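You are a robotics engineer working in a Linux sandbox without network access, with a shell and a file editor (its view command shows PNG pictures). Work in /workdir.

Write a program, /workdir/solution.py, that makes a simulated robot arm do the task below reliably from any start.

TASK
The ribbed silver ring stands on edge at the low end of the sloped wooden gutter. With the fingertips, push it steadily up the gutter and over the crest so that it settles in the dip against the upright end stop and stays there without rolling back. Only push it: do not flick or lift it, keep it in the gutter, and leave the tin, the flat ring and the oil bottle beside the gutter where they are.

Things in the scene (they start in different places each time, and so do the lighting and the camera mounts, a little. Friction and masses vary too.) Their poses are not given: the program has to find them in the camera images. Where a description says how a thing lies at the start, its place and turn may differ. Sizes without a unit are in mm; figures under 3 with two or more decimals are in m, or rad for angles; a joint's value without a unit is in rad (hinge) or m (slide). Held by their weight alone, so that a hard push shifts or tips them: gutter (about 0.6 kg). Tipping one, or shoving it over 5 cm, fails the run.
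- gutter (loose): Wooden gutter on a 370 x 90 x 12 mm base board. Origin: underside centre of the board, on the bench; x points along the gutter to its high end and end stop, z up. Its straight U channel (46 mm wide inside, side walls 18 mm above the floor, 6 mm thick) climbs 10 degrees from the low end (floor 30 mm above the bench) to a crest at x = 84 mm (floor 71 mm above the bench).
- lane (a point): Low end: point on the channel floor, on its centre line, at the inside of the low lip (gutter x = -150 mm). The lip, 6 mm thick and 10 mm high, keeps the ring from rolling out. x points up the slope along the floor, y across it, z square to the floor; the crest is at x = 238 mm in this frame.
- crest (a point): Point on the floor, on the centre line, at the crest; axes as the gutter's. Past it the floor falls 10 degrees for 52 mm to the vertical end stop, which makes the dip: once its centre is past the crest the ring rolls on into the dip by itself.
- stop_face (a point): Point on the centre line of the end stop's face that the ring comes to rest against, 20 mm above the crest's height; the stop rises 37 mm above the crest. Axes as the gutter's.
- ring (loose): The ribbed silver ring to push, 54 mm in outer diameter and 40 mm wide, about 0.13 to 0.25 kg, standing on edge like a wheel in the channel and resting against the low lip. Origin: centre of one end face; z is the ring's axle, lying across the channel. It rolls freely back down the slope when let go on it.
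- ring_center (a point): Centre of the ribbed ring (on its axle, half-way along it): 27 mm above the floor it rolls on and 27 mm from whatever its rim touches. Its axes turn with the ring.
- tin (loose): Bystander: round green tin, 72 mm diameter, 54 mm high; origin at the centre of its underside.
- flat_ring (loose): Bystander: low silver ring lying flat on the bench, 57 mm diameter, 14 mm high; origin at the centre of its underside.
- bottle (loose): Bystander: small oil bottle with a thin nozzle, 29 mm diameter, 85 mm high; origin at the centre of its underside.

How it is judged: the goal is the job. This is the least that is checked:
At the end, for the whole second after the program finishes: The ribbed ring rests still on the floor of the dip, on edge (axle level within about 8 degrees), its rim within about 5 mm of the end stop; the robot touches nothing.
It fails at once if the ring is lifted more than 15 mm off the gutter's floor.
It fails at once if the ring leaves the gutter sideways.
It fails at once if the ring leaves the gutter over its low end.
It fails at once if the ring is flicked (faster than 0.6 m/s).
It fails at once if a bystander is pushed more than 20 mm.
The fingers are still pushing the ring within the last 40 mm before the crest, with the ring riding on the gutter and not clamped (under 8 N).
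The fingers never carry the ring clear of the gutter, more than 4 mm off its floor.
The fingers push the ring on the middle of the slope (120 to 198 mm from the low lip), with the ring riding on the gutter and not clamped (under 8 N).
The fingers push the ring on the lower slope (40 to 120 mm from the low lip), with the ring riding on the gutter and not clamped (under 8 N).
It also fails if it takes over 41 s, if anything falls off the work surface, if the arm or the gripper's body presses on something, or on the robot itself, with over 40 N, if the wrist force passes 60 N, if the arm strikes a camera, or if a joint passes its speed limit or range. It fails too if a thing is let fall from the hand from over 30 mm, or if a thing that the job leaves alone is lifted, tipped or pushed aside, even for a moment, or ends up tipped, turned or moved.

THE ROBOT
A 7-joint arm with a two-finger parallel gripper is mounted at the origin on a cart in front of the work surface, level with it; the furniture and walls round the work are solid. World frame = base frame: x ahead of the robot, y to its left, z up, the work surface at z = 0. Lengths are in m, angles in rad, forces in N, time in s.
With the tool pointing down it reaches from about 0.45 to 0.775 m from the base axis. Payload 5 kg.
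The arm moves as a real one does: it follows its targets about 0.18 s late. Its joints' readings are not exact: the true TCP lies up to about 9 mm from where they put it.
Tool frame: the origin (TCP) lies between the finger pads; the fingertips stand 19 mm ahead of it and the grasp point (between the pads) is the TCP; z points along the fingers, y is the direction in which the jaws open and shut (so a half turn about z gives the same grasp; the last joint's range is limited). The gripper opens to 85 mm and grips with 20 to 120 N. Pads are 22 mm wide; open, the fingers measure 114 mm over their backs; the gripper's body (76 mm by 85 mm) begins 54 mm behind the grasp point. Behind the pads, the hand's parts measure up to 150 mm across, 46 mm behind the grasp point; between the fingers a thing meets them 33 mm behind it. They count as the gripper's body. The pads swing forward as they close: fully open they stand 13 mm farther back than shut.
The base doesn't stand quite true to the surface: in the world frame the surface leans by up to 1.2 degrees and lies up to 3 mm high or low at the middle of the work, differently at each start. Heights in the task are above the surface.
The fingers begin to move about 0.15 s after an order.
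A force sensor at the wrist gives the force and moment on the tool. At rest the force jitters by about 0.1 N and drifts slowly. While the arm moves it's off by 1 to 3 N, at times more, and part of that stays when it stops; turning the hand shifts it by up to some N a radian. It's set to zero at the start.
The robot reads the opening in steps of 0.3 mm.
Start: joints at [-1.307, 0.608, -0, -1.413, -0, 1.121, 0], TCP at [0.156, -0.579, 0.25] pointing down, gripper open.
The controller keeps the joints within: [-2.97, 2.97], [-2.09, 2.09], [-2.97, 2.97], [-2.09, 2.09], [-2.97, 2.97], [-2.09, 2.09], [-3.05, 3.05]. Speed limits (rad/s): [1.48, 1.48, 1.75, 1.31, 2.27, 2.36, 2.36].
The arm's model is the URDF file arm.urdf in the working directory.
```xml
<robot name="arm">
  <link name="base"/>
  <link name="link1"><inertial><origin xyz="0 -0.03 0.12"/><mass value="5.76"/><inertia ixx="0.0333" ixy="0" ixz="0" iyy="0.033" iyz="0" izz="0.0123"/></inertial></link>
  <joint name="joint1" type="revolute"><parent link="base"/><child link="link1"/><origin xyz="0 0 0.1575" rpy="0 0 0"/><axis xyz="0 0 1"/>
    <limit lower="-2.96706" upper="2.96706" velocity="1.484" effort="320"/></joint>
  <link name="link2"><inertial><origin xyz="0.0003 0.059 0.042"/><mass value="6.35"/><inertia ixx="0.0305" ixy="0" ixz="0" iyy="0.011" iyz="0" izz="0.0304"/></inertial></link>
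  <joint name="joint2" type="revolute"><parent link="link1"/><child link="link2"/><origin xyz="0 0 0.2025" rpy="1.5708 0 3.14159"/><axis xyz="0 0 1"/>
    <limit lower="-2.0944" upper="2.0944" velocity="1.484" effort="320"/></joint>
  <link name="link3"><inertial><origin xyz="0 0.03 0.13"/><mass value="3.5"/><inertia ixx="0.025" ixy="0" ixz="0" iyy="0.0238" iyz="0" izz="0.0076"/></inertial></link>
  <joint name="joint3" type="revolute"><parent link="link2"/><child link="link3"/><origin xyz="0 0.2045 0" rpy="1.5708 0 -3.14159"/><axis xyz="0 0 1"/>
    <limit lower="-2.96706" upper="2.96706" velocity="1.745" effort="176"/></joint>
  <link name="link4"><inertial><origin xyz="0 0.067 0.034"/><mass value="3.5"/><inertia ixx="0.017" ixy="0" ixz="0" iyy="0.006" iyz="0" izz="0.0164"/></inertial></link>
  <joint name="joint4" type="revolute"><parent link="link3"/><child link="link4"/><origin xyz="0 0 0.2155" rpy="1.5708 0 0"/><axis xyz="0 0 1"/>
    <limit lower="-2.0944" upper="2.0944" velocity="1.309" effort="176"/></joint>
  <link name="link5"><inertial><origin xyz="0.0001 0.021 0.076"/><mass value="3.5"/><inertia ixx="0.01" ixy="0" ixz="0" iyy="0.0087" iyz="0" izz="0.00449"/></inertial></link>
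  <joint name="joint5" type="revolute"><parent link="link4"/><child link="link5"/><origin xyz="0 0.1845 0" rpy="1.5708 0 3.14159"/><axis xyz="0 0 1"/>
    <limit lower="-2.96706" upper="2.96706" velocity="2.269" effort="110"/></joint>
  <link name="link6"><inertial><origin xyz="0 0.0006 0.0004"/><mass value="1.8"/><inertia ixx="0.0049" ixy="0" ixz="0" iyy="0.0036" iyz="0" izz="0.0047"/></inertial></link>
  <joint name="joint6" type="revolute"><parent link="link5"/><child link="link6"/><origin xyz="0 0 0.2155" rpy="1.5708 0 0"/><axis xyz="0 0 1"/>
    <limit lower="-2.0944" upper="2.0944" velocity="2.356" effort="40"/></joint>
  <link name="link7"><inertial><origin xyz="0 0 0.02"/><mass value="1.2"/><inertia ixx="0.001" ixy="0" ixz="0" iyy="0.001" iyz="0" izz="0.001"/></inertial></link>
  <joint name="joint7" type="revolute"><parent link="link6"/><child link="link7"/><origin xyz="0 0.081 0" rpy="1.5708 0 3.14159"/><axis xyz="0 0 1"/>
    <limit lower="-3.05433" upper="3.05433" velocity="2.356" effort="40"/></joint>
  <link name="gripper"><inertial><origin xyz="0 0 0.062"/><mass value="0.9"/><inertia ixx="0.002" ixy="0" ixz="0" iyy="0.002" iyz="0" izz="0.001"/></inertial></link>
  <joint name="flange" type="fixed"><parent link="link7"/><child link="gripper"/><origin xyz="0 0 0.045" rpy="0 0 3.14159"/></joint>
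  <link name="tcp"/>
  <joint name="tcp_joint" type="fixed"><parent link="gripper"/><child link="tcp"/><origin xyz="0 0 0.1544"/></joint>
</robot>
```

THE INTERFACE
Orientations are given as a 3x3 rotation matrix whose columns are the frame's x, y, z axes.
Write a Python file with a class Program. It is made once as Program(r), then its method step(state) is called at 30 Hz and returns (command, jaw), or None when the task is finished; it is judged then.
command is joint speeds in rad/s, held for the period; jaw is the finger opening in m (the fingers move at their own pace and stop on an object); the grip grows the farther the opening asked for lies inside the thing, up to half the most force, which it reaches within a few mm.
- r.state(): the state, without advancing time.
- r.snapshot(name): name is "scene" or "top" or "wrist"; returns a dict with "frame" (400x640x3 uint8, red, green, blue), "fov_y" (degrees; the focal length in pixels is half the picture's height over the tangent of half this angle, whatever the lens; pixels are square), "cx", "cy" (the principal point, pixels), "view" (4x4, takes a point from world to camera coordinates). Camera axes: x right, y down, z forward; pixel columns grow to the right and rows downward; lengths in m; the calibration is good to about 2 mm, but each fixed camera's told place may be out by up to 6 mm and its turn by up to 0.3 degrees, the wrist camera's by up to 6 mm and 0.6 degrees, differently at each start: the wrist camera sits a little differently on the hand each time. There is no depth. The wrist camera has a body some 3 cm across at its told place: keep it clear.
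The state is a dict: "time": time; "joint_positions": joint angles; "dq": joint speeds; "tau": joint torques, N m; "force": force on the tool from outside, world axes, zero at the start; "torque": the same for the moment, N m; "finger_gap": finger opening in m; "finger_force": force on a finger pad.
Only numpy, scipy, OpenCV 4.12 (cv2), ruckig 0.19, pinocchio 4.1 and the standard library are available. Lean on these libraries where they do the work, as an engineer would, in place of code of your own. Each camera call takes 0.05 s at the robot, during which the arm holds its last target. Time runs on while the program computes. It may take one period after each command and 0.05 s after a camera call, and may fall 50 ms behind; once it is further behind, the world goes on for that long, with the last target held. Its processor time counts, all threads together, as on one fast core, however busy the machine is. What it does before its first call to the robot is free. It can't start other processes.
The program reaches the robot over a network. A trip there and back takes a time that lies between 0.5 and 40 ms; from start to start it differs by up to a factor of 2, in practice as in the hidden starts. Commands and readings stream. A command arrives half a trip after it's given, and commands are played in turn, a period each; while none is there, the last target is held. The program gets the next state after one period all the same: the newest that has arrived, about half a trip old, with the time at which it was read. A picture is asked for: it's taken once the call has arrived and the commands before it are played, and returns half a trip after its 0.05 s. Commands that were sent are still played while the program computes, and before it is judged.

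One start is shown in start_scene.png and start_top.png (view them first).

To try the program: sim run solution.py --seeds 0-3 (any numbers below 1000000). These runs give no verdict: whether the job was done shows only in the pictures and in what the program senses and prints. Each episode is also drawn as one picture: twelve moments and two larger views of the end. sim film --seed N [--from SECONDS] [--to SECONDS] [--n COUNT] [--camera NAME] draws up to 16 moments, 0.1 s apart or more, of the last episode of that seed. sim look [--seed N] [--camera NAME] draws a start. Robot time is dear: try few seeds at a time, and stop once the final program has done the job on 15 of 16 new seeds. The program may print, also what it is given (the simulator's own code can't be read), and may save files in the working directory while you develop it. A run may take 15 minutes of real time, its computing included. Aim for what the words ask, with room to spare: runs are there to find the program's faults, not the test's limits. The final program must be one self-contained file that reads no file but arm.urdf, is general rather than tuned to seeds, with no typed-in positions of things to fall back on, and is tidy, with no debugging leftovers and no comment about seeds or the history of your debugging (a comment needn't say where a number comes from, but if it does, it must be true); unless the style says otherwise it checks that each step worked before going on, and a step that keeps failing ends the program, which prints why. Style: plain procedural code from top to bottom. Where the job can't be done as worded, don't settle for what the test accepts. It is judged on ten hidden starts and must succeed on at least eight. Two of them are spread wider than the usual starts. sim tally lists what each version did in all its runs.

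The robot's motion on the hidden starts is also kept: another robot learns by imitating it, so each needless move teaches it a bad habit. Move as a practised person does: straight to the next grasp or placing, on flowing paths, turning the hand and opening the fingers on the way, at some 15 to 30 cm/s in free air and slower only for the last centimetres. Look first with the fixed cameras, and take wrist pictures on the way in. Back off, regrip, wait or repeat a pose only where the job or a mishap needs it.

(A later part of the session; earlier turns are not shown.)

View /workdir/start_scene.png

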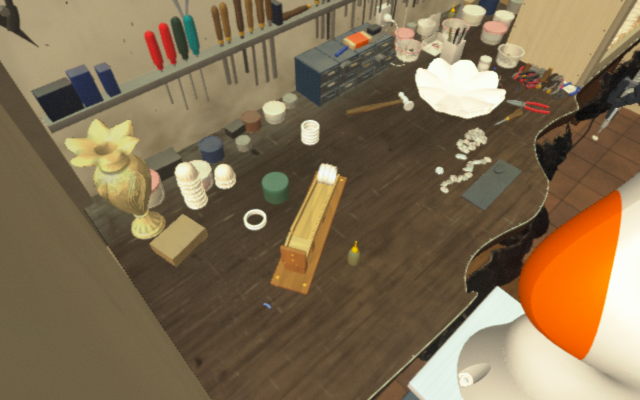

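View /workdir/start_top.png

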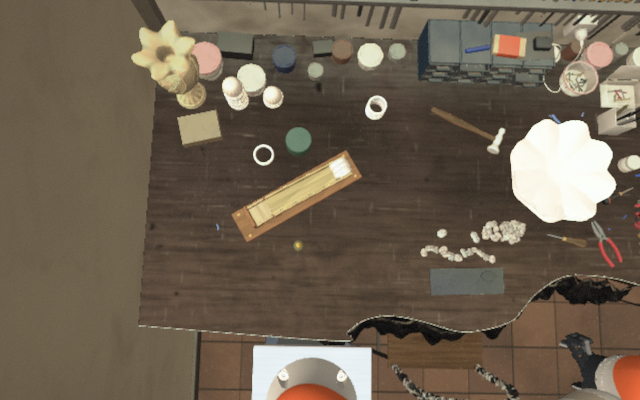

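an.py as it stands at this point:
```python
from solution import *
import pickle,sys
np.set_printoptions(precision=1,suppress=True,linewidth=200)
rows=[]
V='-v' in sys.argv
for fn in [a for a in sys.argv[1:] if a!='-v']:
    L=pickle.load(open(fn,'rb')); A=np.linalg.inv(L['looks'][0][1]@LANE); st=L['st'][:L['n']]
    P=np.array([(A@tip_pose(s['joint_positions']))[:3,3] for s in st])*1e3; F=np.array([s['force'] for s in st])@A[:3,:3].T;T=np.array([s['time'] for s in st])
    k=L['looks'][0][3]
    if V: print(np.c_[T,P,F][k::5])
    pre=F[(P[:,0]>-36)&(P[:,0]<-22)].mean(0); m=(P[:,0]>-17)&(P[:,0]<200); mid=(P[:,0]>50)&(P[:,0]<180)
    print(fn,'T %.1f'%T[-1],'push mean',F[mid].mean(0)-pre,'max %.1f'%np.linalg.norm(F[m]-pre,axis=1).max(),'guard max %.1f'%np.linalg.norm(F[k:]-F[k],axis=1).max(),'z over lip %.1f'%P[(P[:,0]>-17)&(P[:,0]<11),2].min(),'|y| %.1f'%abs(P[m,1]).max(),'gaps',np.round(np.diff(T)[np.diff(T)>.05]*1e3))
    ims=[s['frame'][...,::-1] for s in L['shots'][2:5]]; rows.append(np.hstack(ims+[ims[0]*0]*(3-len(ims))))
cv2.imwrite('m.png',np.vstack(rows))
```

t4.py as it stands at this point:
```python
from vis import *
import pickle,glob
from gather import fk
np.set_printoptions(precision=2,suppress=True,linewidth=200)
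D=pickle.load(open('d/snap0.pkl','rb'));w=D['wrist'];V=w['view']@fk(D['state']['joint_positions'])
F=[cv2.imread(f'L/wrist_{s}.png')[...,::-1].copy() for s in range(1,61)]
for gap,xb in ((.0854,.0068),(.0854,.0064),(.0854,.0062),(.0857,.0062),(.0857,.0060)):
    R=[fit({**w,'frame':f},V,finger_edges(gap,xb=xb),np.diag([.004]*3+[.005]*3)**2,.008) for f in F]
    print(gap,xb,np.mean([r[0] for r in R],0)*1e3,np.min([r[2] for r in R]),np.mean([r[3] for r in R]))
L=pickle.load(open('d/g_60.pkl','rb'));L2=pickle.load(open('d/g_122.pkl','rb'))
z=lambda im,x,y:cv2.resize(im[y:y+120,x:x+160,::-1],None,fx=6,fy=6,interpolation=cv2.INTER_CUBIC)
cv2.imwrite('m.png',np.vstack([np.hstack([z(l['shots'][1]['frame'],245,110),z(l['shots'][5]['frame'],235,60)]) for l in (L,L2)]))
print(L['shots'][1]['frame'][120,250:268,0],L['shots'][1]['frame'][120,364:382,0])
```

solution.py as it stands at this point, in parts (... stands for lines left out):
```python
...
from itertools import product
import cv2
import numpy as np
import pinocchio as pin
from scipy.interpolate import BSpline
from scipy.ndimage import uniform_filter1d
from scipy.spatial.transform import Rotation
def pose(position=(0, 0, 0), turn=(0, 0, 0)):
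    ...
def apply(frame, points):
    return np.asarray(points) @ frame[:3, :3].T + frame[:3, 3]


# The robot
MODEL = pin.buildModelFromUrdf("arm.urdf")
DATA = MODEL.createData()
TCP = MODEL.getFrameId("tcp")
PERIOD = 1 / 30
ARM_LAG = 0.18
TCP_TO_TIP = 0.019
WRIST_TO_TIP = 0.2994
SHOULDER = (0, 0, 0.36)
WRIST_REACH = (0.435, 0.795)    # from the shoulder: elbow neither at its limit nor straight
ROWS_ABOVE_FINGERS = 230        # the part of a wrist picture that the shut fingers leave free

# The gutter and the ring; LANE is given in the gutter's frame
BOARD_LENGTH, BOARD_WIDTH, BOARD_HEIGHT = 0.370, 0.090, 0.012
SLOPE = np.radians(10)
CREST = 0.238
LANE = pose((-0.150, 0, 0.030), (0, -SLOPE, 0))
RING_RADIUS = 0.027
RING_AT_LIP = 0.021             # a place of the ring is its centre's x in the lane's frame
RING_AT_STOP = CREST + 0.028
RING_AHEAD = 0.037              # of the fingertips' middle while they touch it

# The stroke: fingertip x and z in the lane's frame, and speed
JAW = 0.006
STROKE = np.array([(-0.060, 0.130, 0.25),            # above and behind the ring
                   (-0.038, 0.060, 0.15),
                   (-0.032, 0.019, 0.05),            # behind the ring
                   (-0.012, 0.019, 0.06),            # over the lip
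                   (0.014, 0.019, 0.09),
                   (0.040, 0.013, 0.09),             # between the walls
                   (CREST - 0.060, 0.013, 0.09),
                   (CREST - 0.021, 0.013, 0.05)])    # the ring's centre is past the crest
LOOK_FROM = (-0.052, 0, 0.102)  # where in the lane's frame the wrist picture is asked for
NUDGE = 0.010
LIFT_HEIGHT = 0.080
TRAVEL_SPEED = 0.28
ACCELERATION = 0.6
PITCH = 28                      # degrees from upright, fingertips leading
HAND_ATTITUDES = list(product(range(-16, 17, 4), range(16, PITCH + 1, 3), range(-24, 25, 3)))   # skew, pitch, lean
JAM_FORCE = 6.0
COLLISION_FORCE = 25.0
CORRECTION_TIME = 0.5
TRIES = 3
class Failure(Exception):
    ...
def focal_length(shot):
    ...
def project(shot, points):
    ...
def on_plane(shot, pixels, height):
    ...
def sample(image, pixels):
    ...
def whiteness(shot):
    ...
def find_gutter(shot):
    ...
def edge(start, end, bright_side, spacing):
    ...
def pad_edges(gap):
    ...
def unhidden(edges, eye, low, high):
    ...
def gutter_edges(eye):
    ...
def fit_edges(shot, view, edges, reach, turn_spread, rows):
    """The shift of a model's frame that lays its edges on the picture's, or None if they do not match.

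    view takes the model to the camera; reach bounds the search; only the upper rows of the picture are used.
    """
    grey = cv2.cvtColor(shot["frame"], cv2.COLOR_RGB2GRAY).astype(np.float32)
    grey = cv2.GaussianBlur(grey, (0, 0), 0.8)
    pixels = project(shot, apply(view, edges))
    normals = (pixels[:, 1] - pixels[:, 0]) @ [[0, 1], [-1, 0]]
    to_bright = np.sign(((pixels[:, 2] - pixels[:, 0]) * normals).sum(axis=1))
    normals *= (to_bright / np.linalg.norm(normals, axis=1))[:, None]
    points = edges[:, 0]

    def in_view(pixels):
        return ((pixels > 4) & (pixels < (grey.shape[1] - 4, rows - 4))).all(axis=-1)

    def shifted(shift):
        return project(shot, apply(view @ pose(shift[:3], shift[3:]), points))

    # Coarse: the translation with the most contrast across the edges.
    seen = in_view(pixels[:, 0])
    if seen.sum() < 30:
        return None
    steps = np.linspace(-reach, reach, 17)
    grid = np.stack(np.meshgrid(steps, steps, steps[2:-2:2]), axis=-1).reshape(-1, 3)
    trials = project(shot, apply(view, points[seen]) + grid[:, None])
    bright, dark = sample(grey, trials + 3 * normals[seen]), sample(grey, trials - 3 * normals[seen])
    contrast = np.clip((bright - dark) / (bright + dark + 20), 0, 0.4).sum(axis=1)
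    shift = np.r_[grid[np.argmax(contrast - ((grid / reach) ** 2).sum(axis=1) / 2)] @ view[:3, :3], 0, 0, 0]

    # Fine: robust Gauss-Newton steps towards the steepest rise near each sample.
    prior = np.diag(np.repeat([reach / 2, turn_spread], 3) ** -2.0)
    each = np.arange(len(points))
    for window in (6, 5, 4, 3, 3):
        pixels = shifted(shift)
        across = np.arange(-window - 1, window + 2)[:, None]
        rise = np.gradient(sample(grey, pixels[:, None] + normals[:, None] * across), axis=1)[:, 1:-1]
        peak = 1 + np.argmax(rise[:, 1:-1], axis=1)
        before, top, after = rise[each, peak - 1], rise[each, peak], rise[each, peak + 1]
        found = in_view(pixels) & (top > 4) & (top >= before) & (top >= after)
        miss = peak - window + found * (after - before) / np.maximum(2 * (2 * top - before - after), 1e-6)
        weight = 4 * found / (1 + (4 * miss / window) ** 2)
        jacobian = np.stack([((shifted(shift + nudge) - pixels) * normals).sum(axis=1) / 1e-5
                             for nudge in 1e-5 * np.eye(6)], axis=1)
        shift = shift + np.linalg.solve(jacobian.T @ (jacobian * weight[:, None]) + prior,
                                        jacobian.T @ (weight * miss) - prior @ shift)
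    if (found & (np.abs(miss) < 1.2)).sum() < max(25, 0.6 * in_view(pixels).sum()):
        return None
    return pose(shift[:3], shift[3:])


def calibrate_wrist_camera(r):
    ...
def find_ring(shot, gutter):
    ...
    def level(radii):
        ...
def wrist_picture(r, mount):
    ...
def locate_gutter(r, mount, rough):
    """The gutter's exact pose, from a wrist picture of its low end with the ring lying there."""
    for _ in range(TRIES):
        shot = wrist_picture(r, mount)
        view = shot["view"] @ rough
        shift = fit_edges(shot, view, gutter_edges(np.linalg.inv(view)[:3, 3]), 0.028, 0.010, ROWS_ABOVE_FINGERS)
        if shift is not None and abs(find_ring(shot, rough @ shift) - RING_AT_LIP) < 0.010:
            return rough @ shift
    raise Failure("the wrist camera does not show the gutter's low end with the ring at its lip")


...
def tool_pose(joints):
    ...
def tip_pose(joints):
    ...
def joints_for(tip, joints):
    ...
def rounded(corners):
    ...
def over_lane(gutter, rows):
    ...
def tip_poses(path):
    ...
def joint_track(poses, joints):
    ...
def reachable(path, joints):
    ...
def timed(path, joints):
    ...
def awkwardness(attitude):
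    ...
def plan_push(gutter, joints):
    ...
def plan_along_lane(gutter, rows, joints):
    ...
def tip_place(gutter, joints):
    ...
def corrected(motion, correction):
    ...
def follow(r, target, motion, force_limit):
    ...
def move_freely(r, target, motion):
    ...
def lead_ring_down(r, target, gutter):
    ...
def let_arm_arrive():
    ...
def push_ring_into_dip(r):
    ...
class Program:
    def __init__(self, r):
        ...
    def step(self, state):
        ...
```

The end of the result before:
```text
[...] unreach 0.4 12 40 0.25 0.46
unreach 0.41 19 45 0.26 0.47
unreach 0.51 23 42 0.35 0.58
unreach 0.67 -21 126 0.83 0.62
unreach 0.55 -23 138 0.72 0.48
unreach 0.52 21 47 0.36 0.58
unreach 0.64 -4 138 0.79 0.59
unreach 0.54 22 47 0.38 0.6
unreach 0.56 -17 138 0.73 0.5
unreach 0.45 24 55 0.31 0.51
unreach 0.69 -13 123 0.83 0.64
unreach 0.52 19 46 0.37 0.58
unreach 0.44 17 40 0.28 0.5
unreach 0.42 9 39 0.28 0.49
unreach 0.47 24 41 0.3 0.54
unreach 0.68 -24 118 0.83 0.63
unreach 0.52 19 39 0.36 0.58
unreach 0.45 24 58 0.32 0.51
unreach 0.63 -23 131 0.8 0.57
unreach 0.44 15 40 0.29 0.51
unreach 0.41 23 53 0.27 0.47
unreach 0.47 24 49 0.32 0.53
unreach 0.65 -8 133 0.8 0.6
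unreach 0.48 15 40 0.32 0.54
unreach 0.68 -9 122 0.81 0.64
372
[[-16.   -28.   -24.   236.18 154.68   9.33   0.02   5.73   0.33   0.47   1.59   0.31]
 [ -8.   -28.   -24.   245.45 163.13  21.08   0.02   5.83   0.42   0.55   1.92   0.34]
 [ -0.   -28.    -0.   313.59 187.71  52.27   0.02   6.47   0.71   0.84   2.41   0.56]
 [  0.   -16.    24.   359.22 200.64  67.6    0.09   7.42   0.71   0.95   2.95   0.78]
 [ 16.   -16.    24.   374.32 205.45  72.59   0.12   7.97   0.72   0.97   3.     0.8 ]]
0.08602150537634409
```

```bash
cd /workdir; cat > t7.py <<'E'
from solution import *
import pickle,glob,sys
rows=[]
for fn in sys.argv[1:]:
    L=pickle.load(open(fn,'rb'));G=L['looks'][0][1];ims=[]
    for s in L['shots'][2:5]:
        s={**s,'view':L['mount']@s['view']}; v=s['view']@G@LANE; x=find_ring(s,G)
        im=cv2.resize(s['frame'][...,::-1],None,fx=3,fy=3,interpolation=cv2.INTER_CUBIC)
        def ln(p,c): cv2.polylines(im,[((project(s,apply(v,p))+.5)*3).astype(np.int32)],False,c,1)
        ln([(CREST,-.023,0),(CREST,.023,0)],(255,0,0)); ln([(-.006,-.029,.018),(-.006,.029,.018)],(255,0,0))
        z=.027-np.tan(2*SLOPE)*max(x-CREST-.0048,0);a=np.linspace(0,6.3,60)
        for y in(-.02,.02): ln(np.c_[x+.027*np.cos(a),a*0+y,z+.027*np.sin(a)],(0,0,255))
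        ims.append(im[:780,600:1240])
    rows.append(np.hstack(ims))
cv2.imwrite('m.png',np.vstack(rows))
E
python3 t7.py d/r_*
```

View /workdir/m.png

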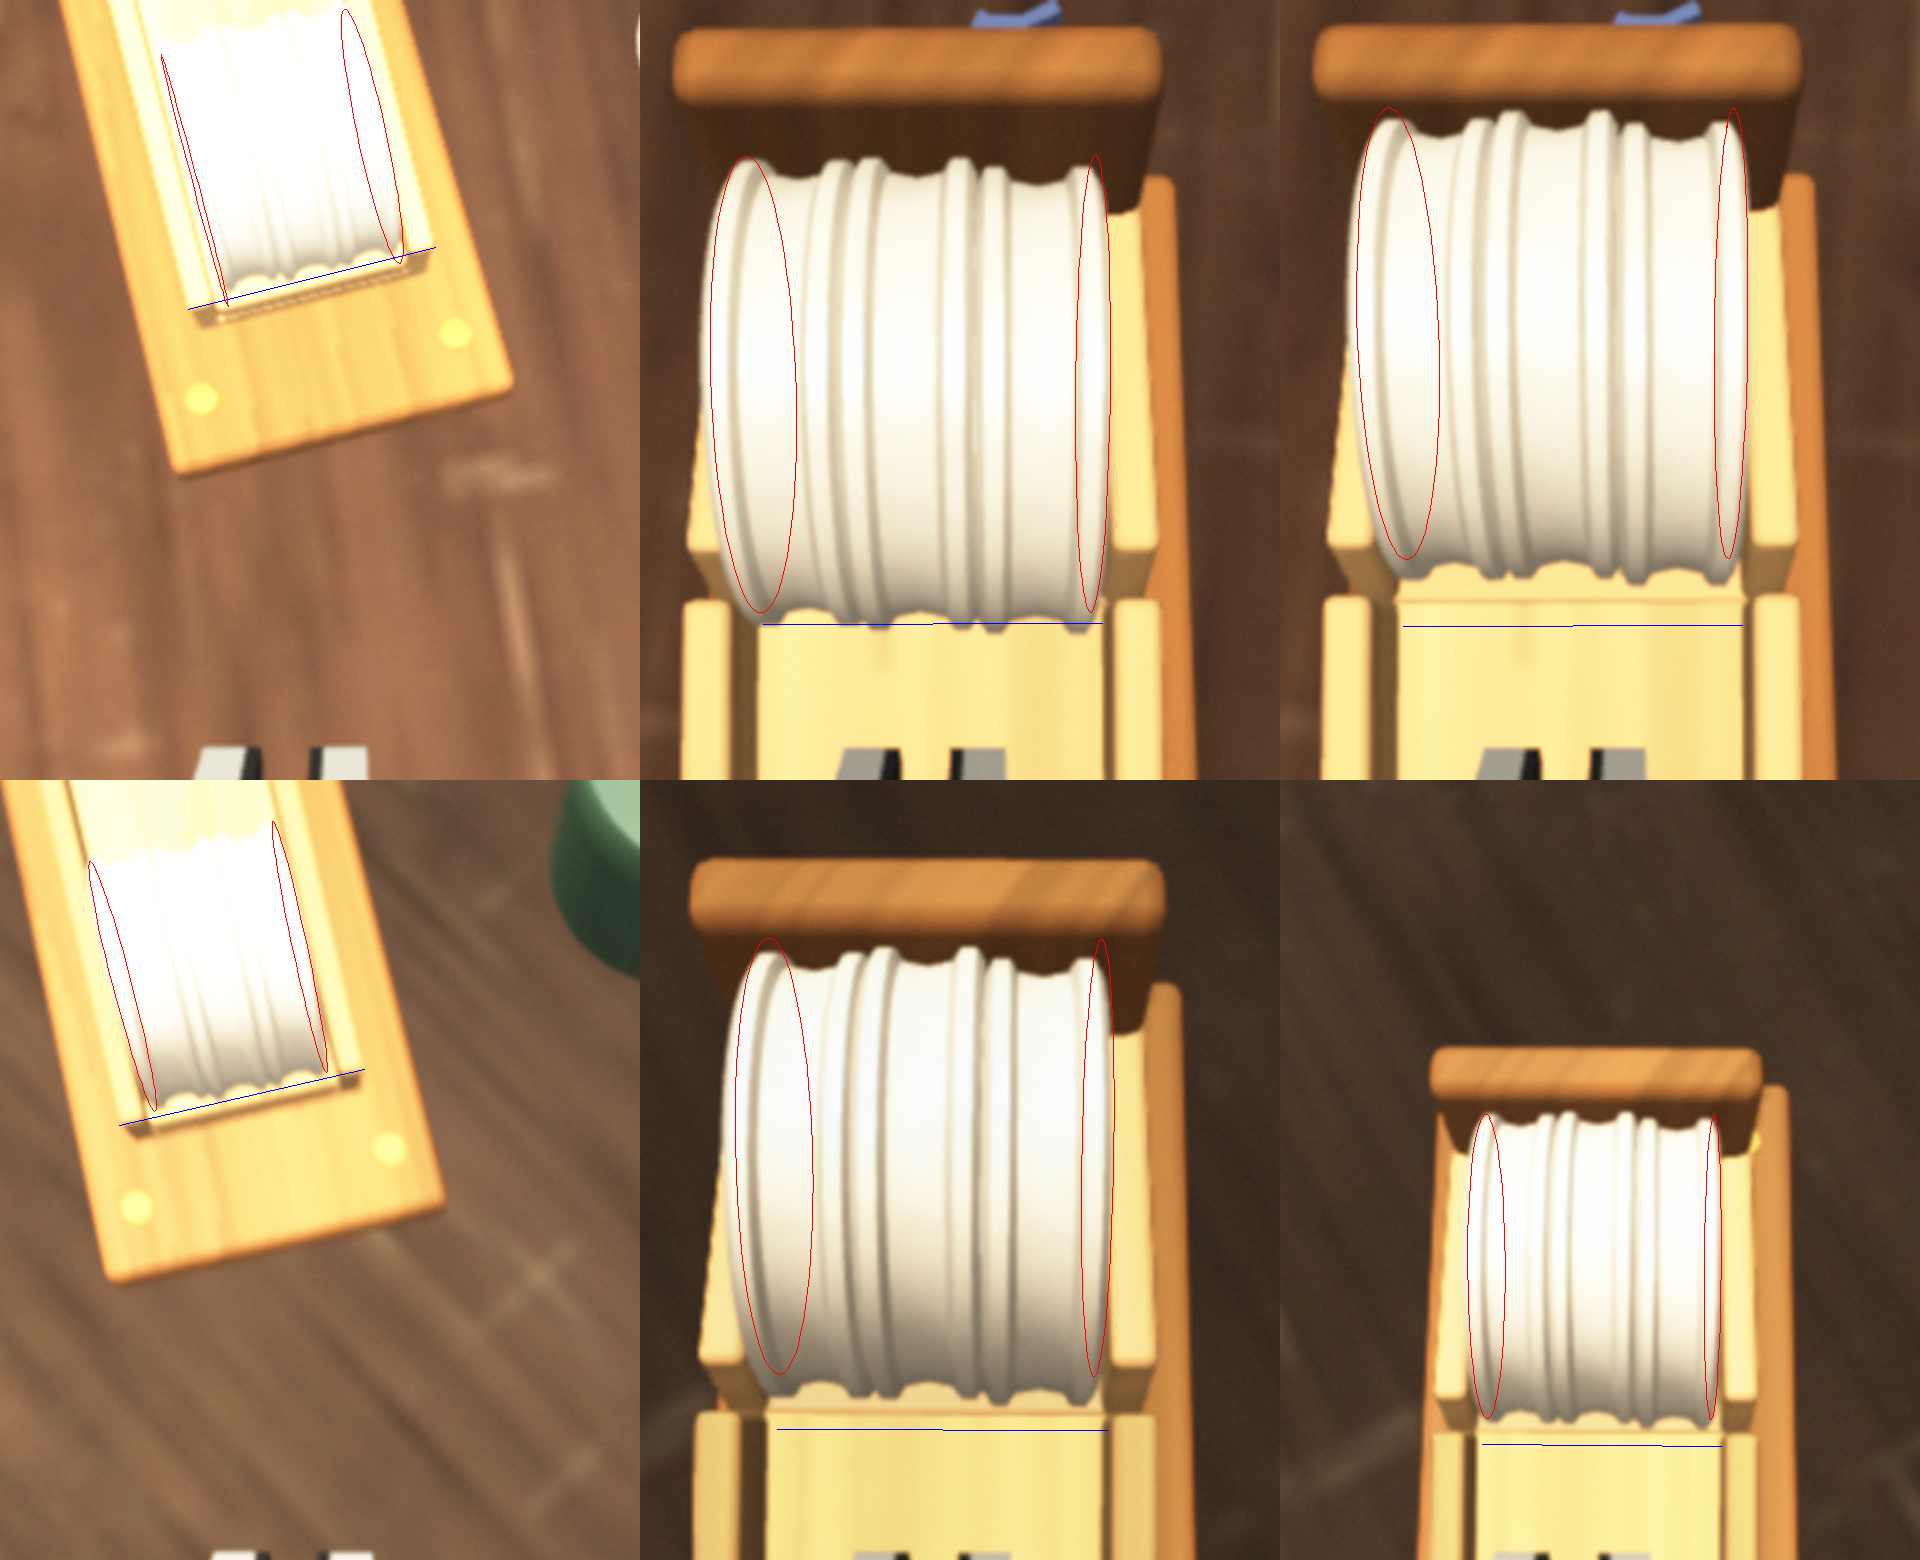

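```bash
cd /workdir; python3 - <<'E'
s=open('solution.py').read()
def rep(a,b):
    global s
    assert s.count(a)==1,a
    s=s.replace(a,b)
rep(" and abs(find_ring(shot, rough @ shift) - RING_AT_LIP) < 0.010:",":")
rep(" of its low end with the ring lying there."," of its low end.")
rep("low end with the ring at its lip","low end")
rep("max(25, 0.6 * in_view","max(25, 0.5 * in_view")
rep("(CREST - 0.021, 0.013, 0.05)","(CREST - 0.020, 0.013, 0.05)")
open('solution.py','w').write(s)
E
(cat solution.py; echo "TOUCH=False"; cat hook.py) > dev.py; mkdir -p old; mv d/r_* old/; for s in 19 44 20; do sim run dev.py --seeds $s; done; python3 an.py d/r_*
```

View /workdir/m.png

```text
seed 19: ran (9.42 s)
  peaks (forces smoothed over 0.04 s; joint_speed as a share of its limit): {'wrist_N': 2.11, 'joint_speed': 0.47}
  printed:
    look t=3.02 shift [-8.9 -9.4  4.6] [-1.45 -1.58 -0.86]
    ring 269; ring 270; The ring rests against the end stop.
    d/r_533_195_58.pkl
seed 19 drawn, picture: /workdir/pics/film_8_19.png
1 run
seed 44: ran (9.44 s, 0.06 s of it while the program computed)
  peaks (forces smoothed over 0.04 s; joint_speed as a share of its limit): {'wrist_N': 2.44, 'joint_speed': 0.7}
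  printed:
    look t=3.04 shift [-6.3  4.1 11.1] [-0.39  0.54 -0.32]
    ring 267; ring 267; The ring rests against the end stop.
    d/r_590_-94_123.pkl
seed 44 drawn, picture: /workdir/pics/film_9_44.png
1 run
seed 20: ran (8.91 s)
  peaks (forces smoothed over 0.04 s; joint_speed as a share of its limit): {'wrist_N': 2.31, 'joint_speed': 0.7}
  printed:
    look t=2.52 shift [-0.4 -6.9  1.6] [-0.83  0.37 -0.78]
    ring 272; ring 273; The ring rests against the end stop.
    d/r_441_46_91.pkl
seed 20 drawn, picture: /workdir/pics/film_10_20.png
1 run
d/r_441_46_91.pkl T 7.5 push mean [-0.6  0.1  0.6] max 2.4 guard max 4.4 z over lip 18.4 |y| 0.2 gaps [150. 100. 100.]
d/r_533_195_58.pkl T 8.1 push mean [-0.9 -0.2  0.5] max 2.4 guard max 4.3 z over lip 18.4 |y| 0.2 gaps [158. 100.  92.]
d/r_590_-94_123.pkl T 8.1 push mean [-0.8 -0.4  0.2] max 3.4 guard max 4.6 z over lip 18.5 |y| 623.8 gaps [208. 100. 100.]
```

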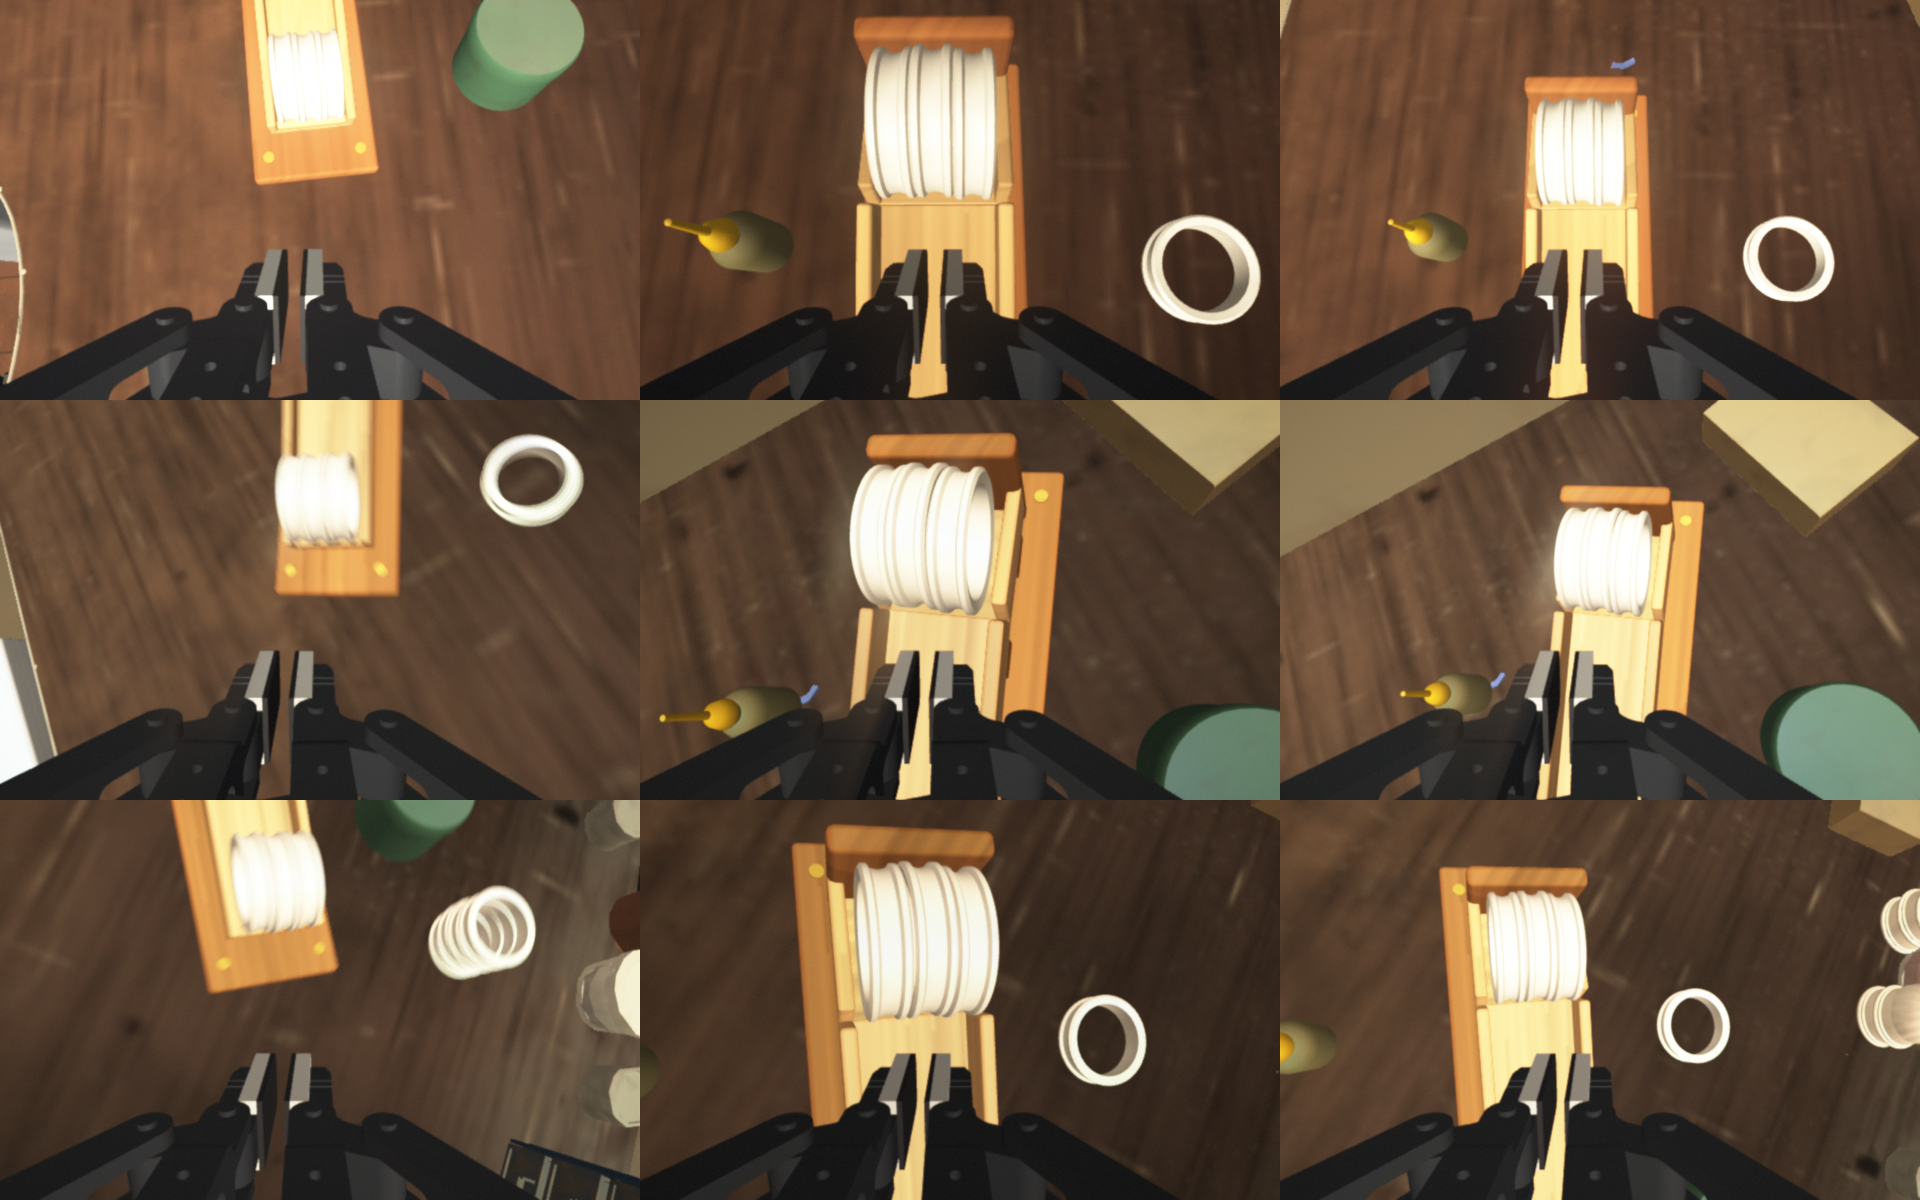

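```bash
cd /workdir; cat > t8.py <<'E'
from solution import *
import pickle,sys
np.set_printoptions(precision=1,suppress=True,linewidth=200)
def end_edges(eye):
    y,z=.0447,.01; E=[];W=[]
    for s in(-1,1):
        E.append(edge((0,s*y,z),(.18,s*y,z),(0,-s,0),.002)); W.append(apply(LANE,edge((.2,s*.0288,.0175),(.236,s*.0288,.0175),(0,-s,0),.0007)))
    E=unhidden(np.concatenate(E),eye,(0,-.033,-.03),(.31,.033,.019))
    return np.concatenate([E,*W])
for fn in sys.argv[1:]:
    L=pickle.load(open(fn,'rb'));G0,G=L['looks'][0][:2];o=[]
    for s in L['shots'][3:5]:
        v=L['mount']@s['view']@G; D=fit_edges(s,v,end_edges(np.linalg.inv(v)[:3,3]),.012,.003,245); p=np.array([.07,0,.085])
        o.append(None if D is None else ((apply(D,p)-p)*1e3)[1:])
    s=L['shots'][2];g=[]
    for gain in (.5,1.4):
        v=L['mount']@s['view']@G0; D=fit_edges({**s,'frame':np.clip(s['frame']*gain,0,255).astype('u1')},v,gutter_edges(np.linalg.inv(v)[:3,3]),.028,.01,230);p=np.array([-.15,0,.04])
        g.append(None if D is None else (apply(np.linalg.inv(G)@G0@D,p)-p)*1e3)
    rng=np.random.default_rng(0);e=[]
    for i in range(40):
        Gi=G@pose(rng.uniform(-1,1,3)*(.022,.022,.014),rng.normal(0,.008,3));v=L['mount']@s['view']@Gi
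        D=fit_edges(s,v,gutter_edges(np.linalg.inv(v)[:3,3]),.028,.01,230); e.append(99 if D is None else np.linalg.norm(apply(np.linalg.inv(G)@Gi@D,p)-p)*1e3)
    print(fn,'crest err y,z',*o,'gain',*g,'perturbed',np.sort(e)[[20,-4,-3,-2,-1]])
E
python3 t8.py old/r_* d/r_*
```

```text
old/r_474_37_95.pkl crest err y,z [-1.9 10.1] [-1.9 10.1] gain [ 0. -0. -0.] [-0.6 -0.6  1.6] perturbed [0.1 0.4 0.4 0.4 0.5]
old/r_602_-77_60.pkl crest err y,z None [1.6 7.4] gain [-0.1  0.1  0.4] [-0.9  0.   2.1] perturbed [0.2 0.3 0.3 0.3 0.3]
d/r_441_46_91.pkl crest err y,z None [0.2 1.8] gain [-0. -0.  0.] [-0.3  0.   0.6] perturbed [0.1 0.3 0.3 0.3 0.4]
d/r_533_195_58.pkl crest err y,z [ 1.9 -4.1] [ 1.6 -3.4] gain [ 0.  -0.   0.1] [-0.7 -0.7  1.9] perturbed [0.5 0.7 0.8 0.9 0.9]
d/r_590_-94_123.pkl crest err y,z [-0.2 -5.9] [-0.4 -4.7] gain [-0.   0.   0.1] [-0.3  0.4  1.1] perturbed [0.3 0.7 0.9 2.8 7.8]
```

```bash
cd /workdir; cat > t9.py <<'E'
import numpy as np,pickle,glob,cv2,sys
np.set_printoptions(precision=1,suppress=True,linewidth=200)
src=open('solution.py').read()
def variant(*reps):
    s=src
    for a,b in reps: assert a in s,a; s=s.replace(a,b)
    g={};exec(s,g);return g
from solution import *
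lin=("cv2.COLOR_RGB2GRAY).astype(np.float32)","cv2.COLOR_RGB2GRAY).astype(np.float32)**2/255")
bl=("(0, 0), 0.8)","(0, 0), 1.3)");th=("top > 4","top > 2")
VS=[variant()] if len(sys.argv)>1 else [variant(),variant(lin),variant(bl,th),variant(lin,bl,th)]
def screws(s,v):
    o=[]
    for y in(-.033,.033):
        a=np.arange(-.009,.009,.0002);P=np.stack(np.meshgrid(a-.169,a+y,[.0128]),-1)[:,:,0]
        im=sample(s['frame'][...,1].astype('f4'),project(s,apply(v,P)))
        im=cv2.GaussianBlur(im,(0,0),3);bg=np.median(im);m=(im>(bg+im[35:55,35:55].max())/2).astype('u1')
        m=cv2.morphologyEx(m,cv2.MORPH_OPEN,cv2.getStructuringElement(2,(21,21)));o.append(P[m>0].mean(0))
    return np.array(o)*1e3
for fn in sorted(glob.glob('old/r_*'))+sorted(glob.glob('d/r_*')):
    L=pickle.load(open(fn,'rb'));G0=L['looks'][0][0];s=L['shots'][2];v=L['mount']@s['view']@G0;print(fn[-18:],end=' ')
    for g in VS:
        D=g['fit_edges'](s,v,g['gutter_edges'](np.linalg.inv(v)[:3,3]),.028,.01,230)
        if D is None: print('None',end=' | ');continue
        c=screws(s,v@D);p=np.array([-.15,0,.04]);p2=np.array([.06,0,.08]);E=np.linalg.inv(L['looks'][0][1])@G0@D
        print('sp %.2f x %.1f dz %.1f %.1f'%(c[1,1]-c[0,1],c[:,0].mean(),(apply(E,p)-p)[2]*1e3,(apply(E,p2)-p2)[2]*1e3),end=' | ')
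    print()
E
python3 t9.py; (cat solution.py; echo "TOUCH=True"; cat hook.py) > dev.py; for s in 19 44; do sim run dev.py --seeds $s; done
```

```text
ld/r_474_37_95.pkl sp 66.59 x -168.0 dz -0.0 0.0 | sp 66.84 x -168.2 dz -0.9 -0.9 | sp 66.68 x -168.1 dz -0.3 -0.4 | sp 66.87 x -168.3 dz -1.2 -1.5 | 
d/r_602_-77_60.pkl sp 66.31 x -168.0 dz 0.1 0.0 | sp 66.56 x -168.3 dz -1.0 -1.6 | sp 66.39 x -168.1 dz -0.2 -0.2 | sp 66.58 x -168.4 dz -1.2 -1.8 | 
d/r_441_46_91.pkl sp 66.81 x -165.9 dz 0.0 0.0 | sp 67.00 x -166.0 dz -0.7 -0.8 | sp 66.93 x -166.0 dz -0.2 -0.1 | sp 67.05 x -166.1 dz -0.9 -0.8 | 
d/r_533_195_58.pkl sp 65.61 x -167.0 dz 0.0 0.0 | sp 66.54 x -167.6 dz -4.4 -5.0 | sp 65.81 x -167.2 dz -0.9 -0.7 | sp 66.48 x -167.7 dz -4.3 -5.5 | 
/r_590_-94_123.pkl sp 65.70 x -167.5 dz 0.0 0.0 | sp 66.87 x -167.5 dz -4.9 -3.4 | sp 65.95 x -167.4 dz -1.1 -1.9 | sp 66.83 x -167.5 dz -4.8 -3.6 | 
seed 19: ran (21.79 s)
  peaks (forces smoothed over 0.04 s; joint_speed as a share of its limit): {'wrist_N': 14.98, 'joint_speed': 0.47}
  printed:
    look t=3.02 shift [-8.9 -9.4  4.6] [-1.45 -1.58 -0.86]
    ring 269; ring 270; The ring rests against the end stop.
    z hi True zmin -6.4 ymax 10.3 xmin 178.7
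    y+ False zmin 9.0 ymax 28.8 xmin 158.7
    z lo True zmin -6.0 ymax 10.3 xmin 28.7
    x lip True zmin 3.0 ymax 10.2 xmin -2.0
    d/r_533_195_58.pkl
seed 19 drawn, picture: /workdir/pics/film_11_19.png
1 run
seed 44: ran (21.36 s)
  peaks (forces smoothed over 0.04 s; joint_speed as a share of its limit): {'wrist_N': 10.18, 'joint_speed': 0.7}
  printed:
    look t=2.98 shift [-6.3  4.1 11. ] [-0.37  0.57 -0.32]
    ring 267; ring 267; The ring rests against the end stop.
    z hi True zmin -7.2 ymax 10.1 xmin 178.6
    y+ True zmin 10.1 ymax 24.2 xmin 158.6
    z lo True zmin -4.9 ymax 10.1 xmin 28.6
    x lip True zmin 4.1 ymax 10.1 xmin -1.8
    d/r_590_-94_123.pkl
seed 44 drawn, picture: /workdir/pics/film_12_44.png
1 run
```

```bash
cd /workdir; python3 - <<'E'
s=open('solution.py').read()
def rep(a,b):
    global s
    assert s.count(a)==1,a
    s=s.replace(a,b)
rep("    grey = cv2.GaussianBlur(grey, (0, 0), 0.8)\n","")
rep("""    # Fine: robust Gauss-Newton steps towards the steepest rise near each sample.
""","""    # Fine: robust Gauss-Newton steps towards the steepest rise near each sample. The picture's
    # gamma is undone, or motion blur would make bright things look larger and nearer.
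    light = cv2.GaussianBlur(255 * cv2.pow(grey / 255, 2.2), (0, 0), 1.0)
""")
rep("np.gradient(sample(grey,","np.gradient(sample(light,")
rep("top > 4","top > 2")
open('solution.py','w').write(s)
E
python3 t9.py x; python3 t8.py old/r_* d/r_* | sed 's/crest.*gain/gain/'
cat > t10.py <<'E'
from solution import *
import pickle
np.set_printoptions(precision=2,suppress=True,linewidth=200)
D=pickle.load(open('d/snap0.pkl','rb'));w=D['wrist'];V=w['view']@tool_pose(D['state']['joint_positions'])
R={}
for gain in (1,.6,1.35):
    A=[];bad=0
    for s in range(1,61):
        g=lambda n:np.clip(cv2.imread(f'L/{n}_{s}.png')[...,::-1]*float(gain),0,255).astype('u1').copy()
        d=fit_edges({**w,'frame':g('wrist')},V,pad_edges(.0854),.009,.005,400)
        try: G=find_gutter({**D['top'],'frame':g('top')})
        except Failure as e: print(gain,s,e);G=np.full((4,4),np.nan)
        A.append(np.r_[d[:3,3],pin.log3(d[:3,:3]),apply(G,(-.17,0,0))[:2]]*1e3)
    R[gain]=A=np.array(A);print(gain,A.mean(0)[:6],A.min(0)[:3],A.max(0)[:3],np.nanmax(abs(A-R[1]),0))
E
python3 t10.py
```

```text
ld/r_474_37_95.pkl sp 66.85 x -168.3 dz -1.2 -1.3 | 
d/r_602_-77_60.pkl sp 66.60 x -168.4 dz -1.3 -2.0 | 
d/r_441_46_91.pkl sp 67.05 x -166.1 dz -0.9 -0.9 | 
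d/r_533_195_58.pkl sp 66.67 x -167.8 dz -5.1 -6.4 | 
/r_590_-94_123.pkl sp 67.11 x -167.5 dz -5.6 -3.7 | 
old/r_474_37_95.pkl gain [ 0.8 -0.  -1.2] [-0.3  0.   1.2] perturbed [1.4 2.1 2.1 2.1 2.2]
old/r_602_-77_60.pkl gain [ 0.9  0.  -1.3] [-0.2  0.   0.5] perturbed [1.8 1.9 1.9 1.9 1.9]
d/r_441_46_91.pkl gain [ 0.5  0.  -0.9] [ 0.2  0.  -0.5] perturbed [1.  1.1 1.2 1.2 1.3]
d/r_533_195_58.pkl gain [ 2.1  1.1 -5.1] [ 0.2 -0.1 -0.7] perturbed [5.8 5.9 6.  6.1 6.1]
d/r_590_-94_123.pkl gain [ 0.7 -1.  -5.7] [ 0.1 -0.1 -2.2] perturbed [5.8 6.1 6.1 6.1 6.3]
1 [ 0.39 -0.28 -0.35 -3.48  0.5  -1.43] [-4.54 -5.27 -5.21] [5.7  4.42 4.66] [0. 0. 0. 0. 0. 0. 0. 0.]
0.6 [ 0.39 -0.28 -0.36 -3.59  0.41 -1.49] [-4.53 -5.27 -5.23] [5.7  4.42 4.66] [0.03 0.01 0.06 1.08 0.97 0.97 1.06 0.81]
1.35 [ 0.36 -0.29 -0.24 -3.74  3.83 -1.39] [-4.54 -5.28 -5.1 ] [5.6  4.43 4.91] [0.21 0.05 0.25 1.72 4.81 1.57 1.66 0.81]
```

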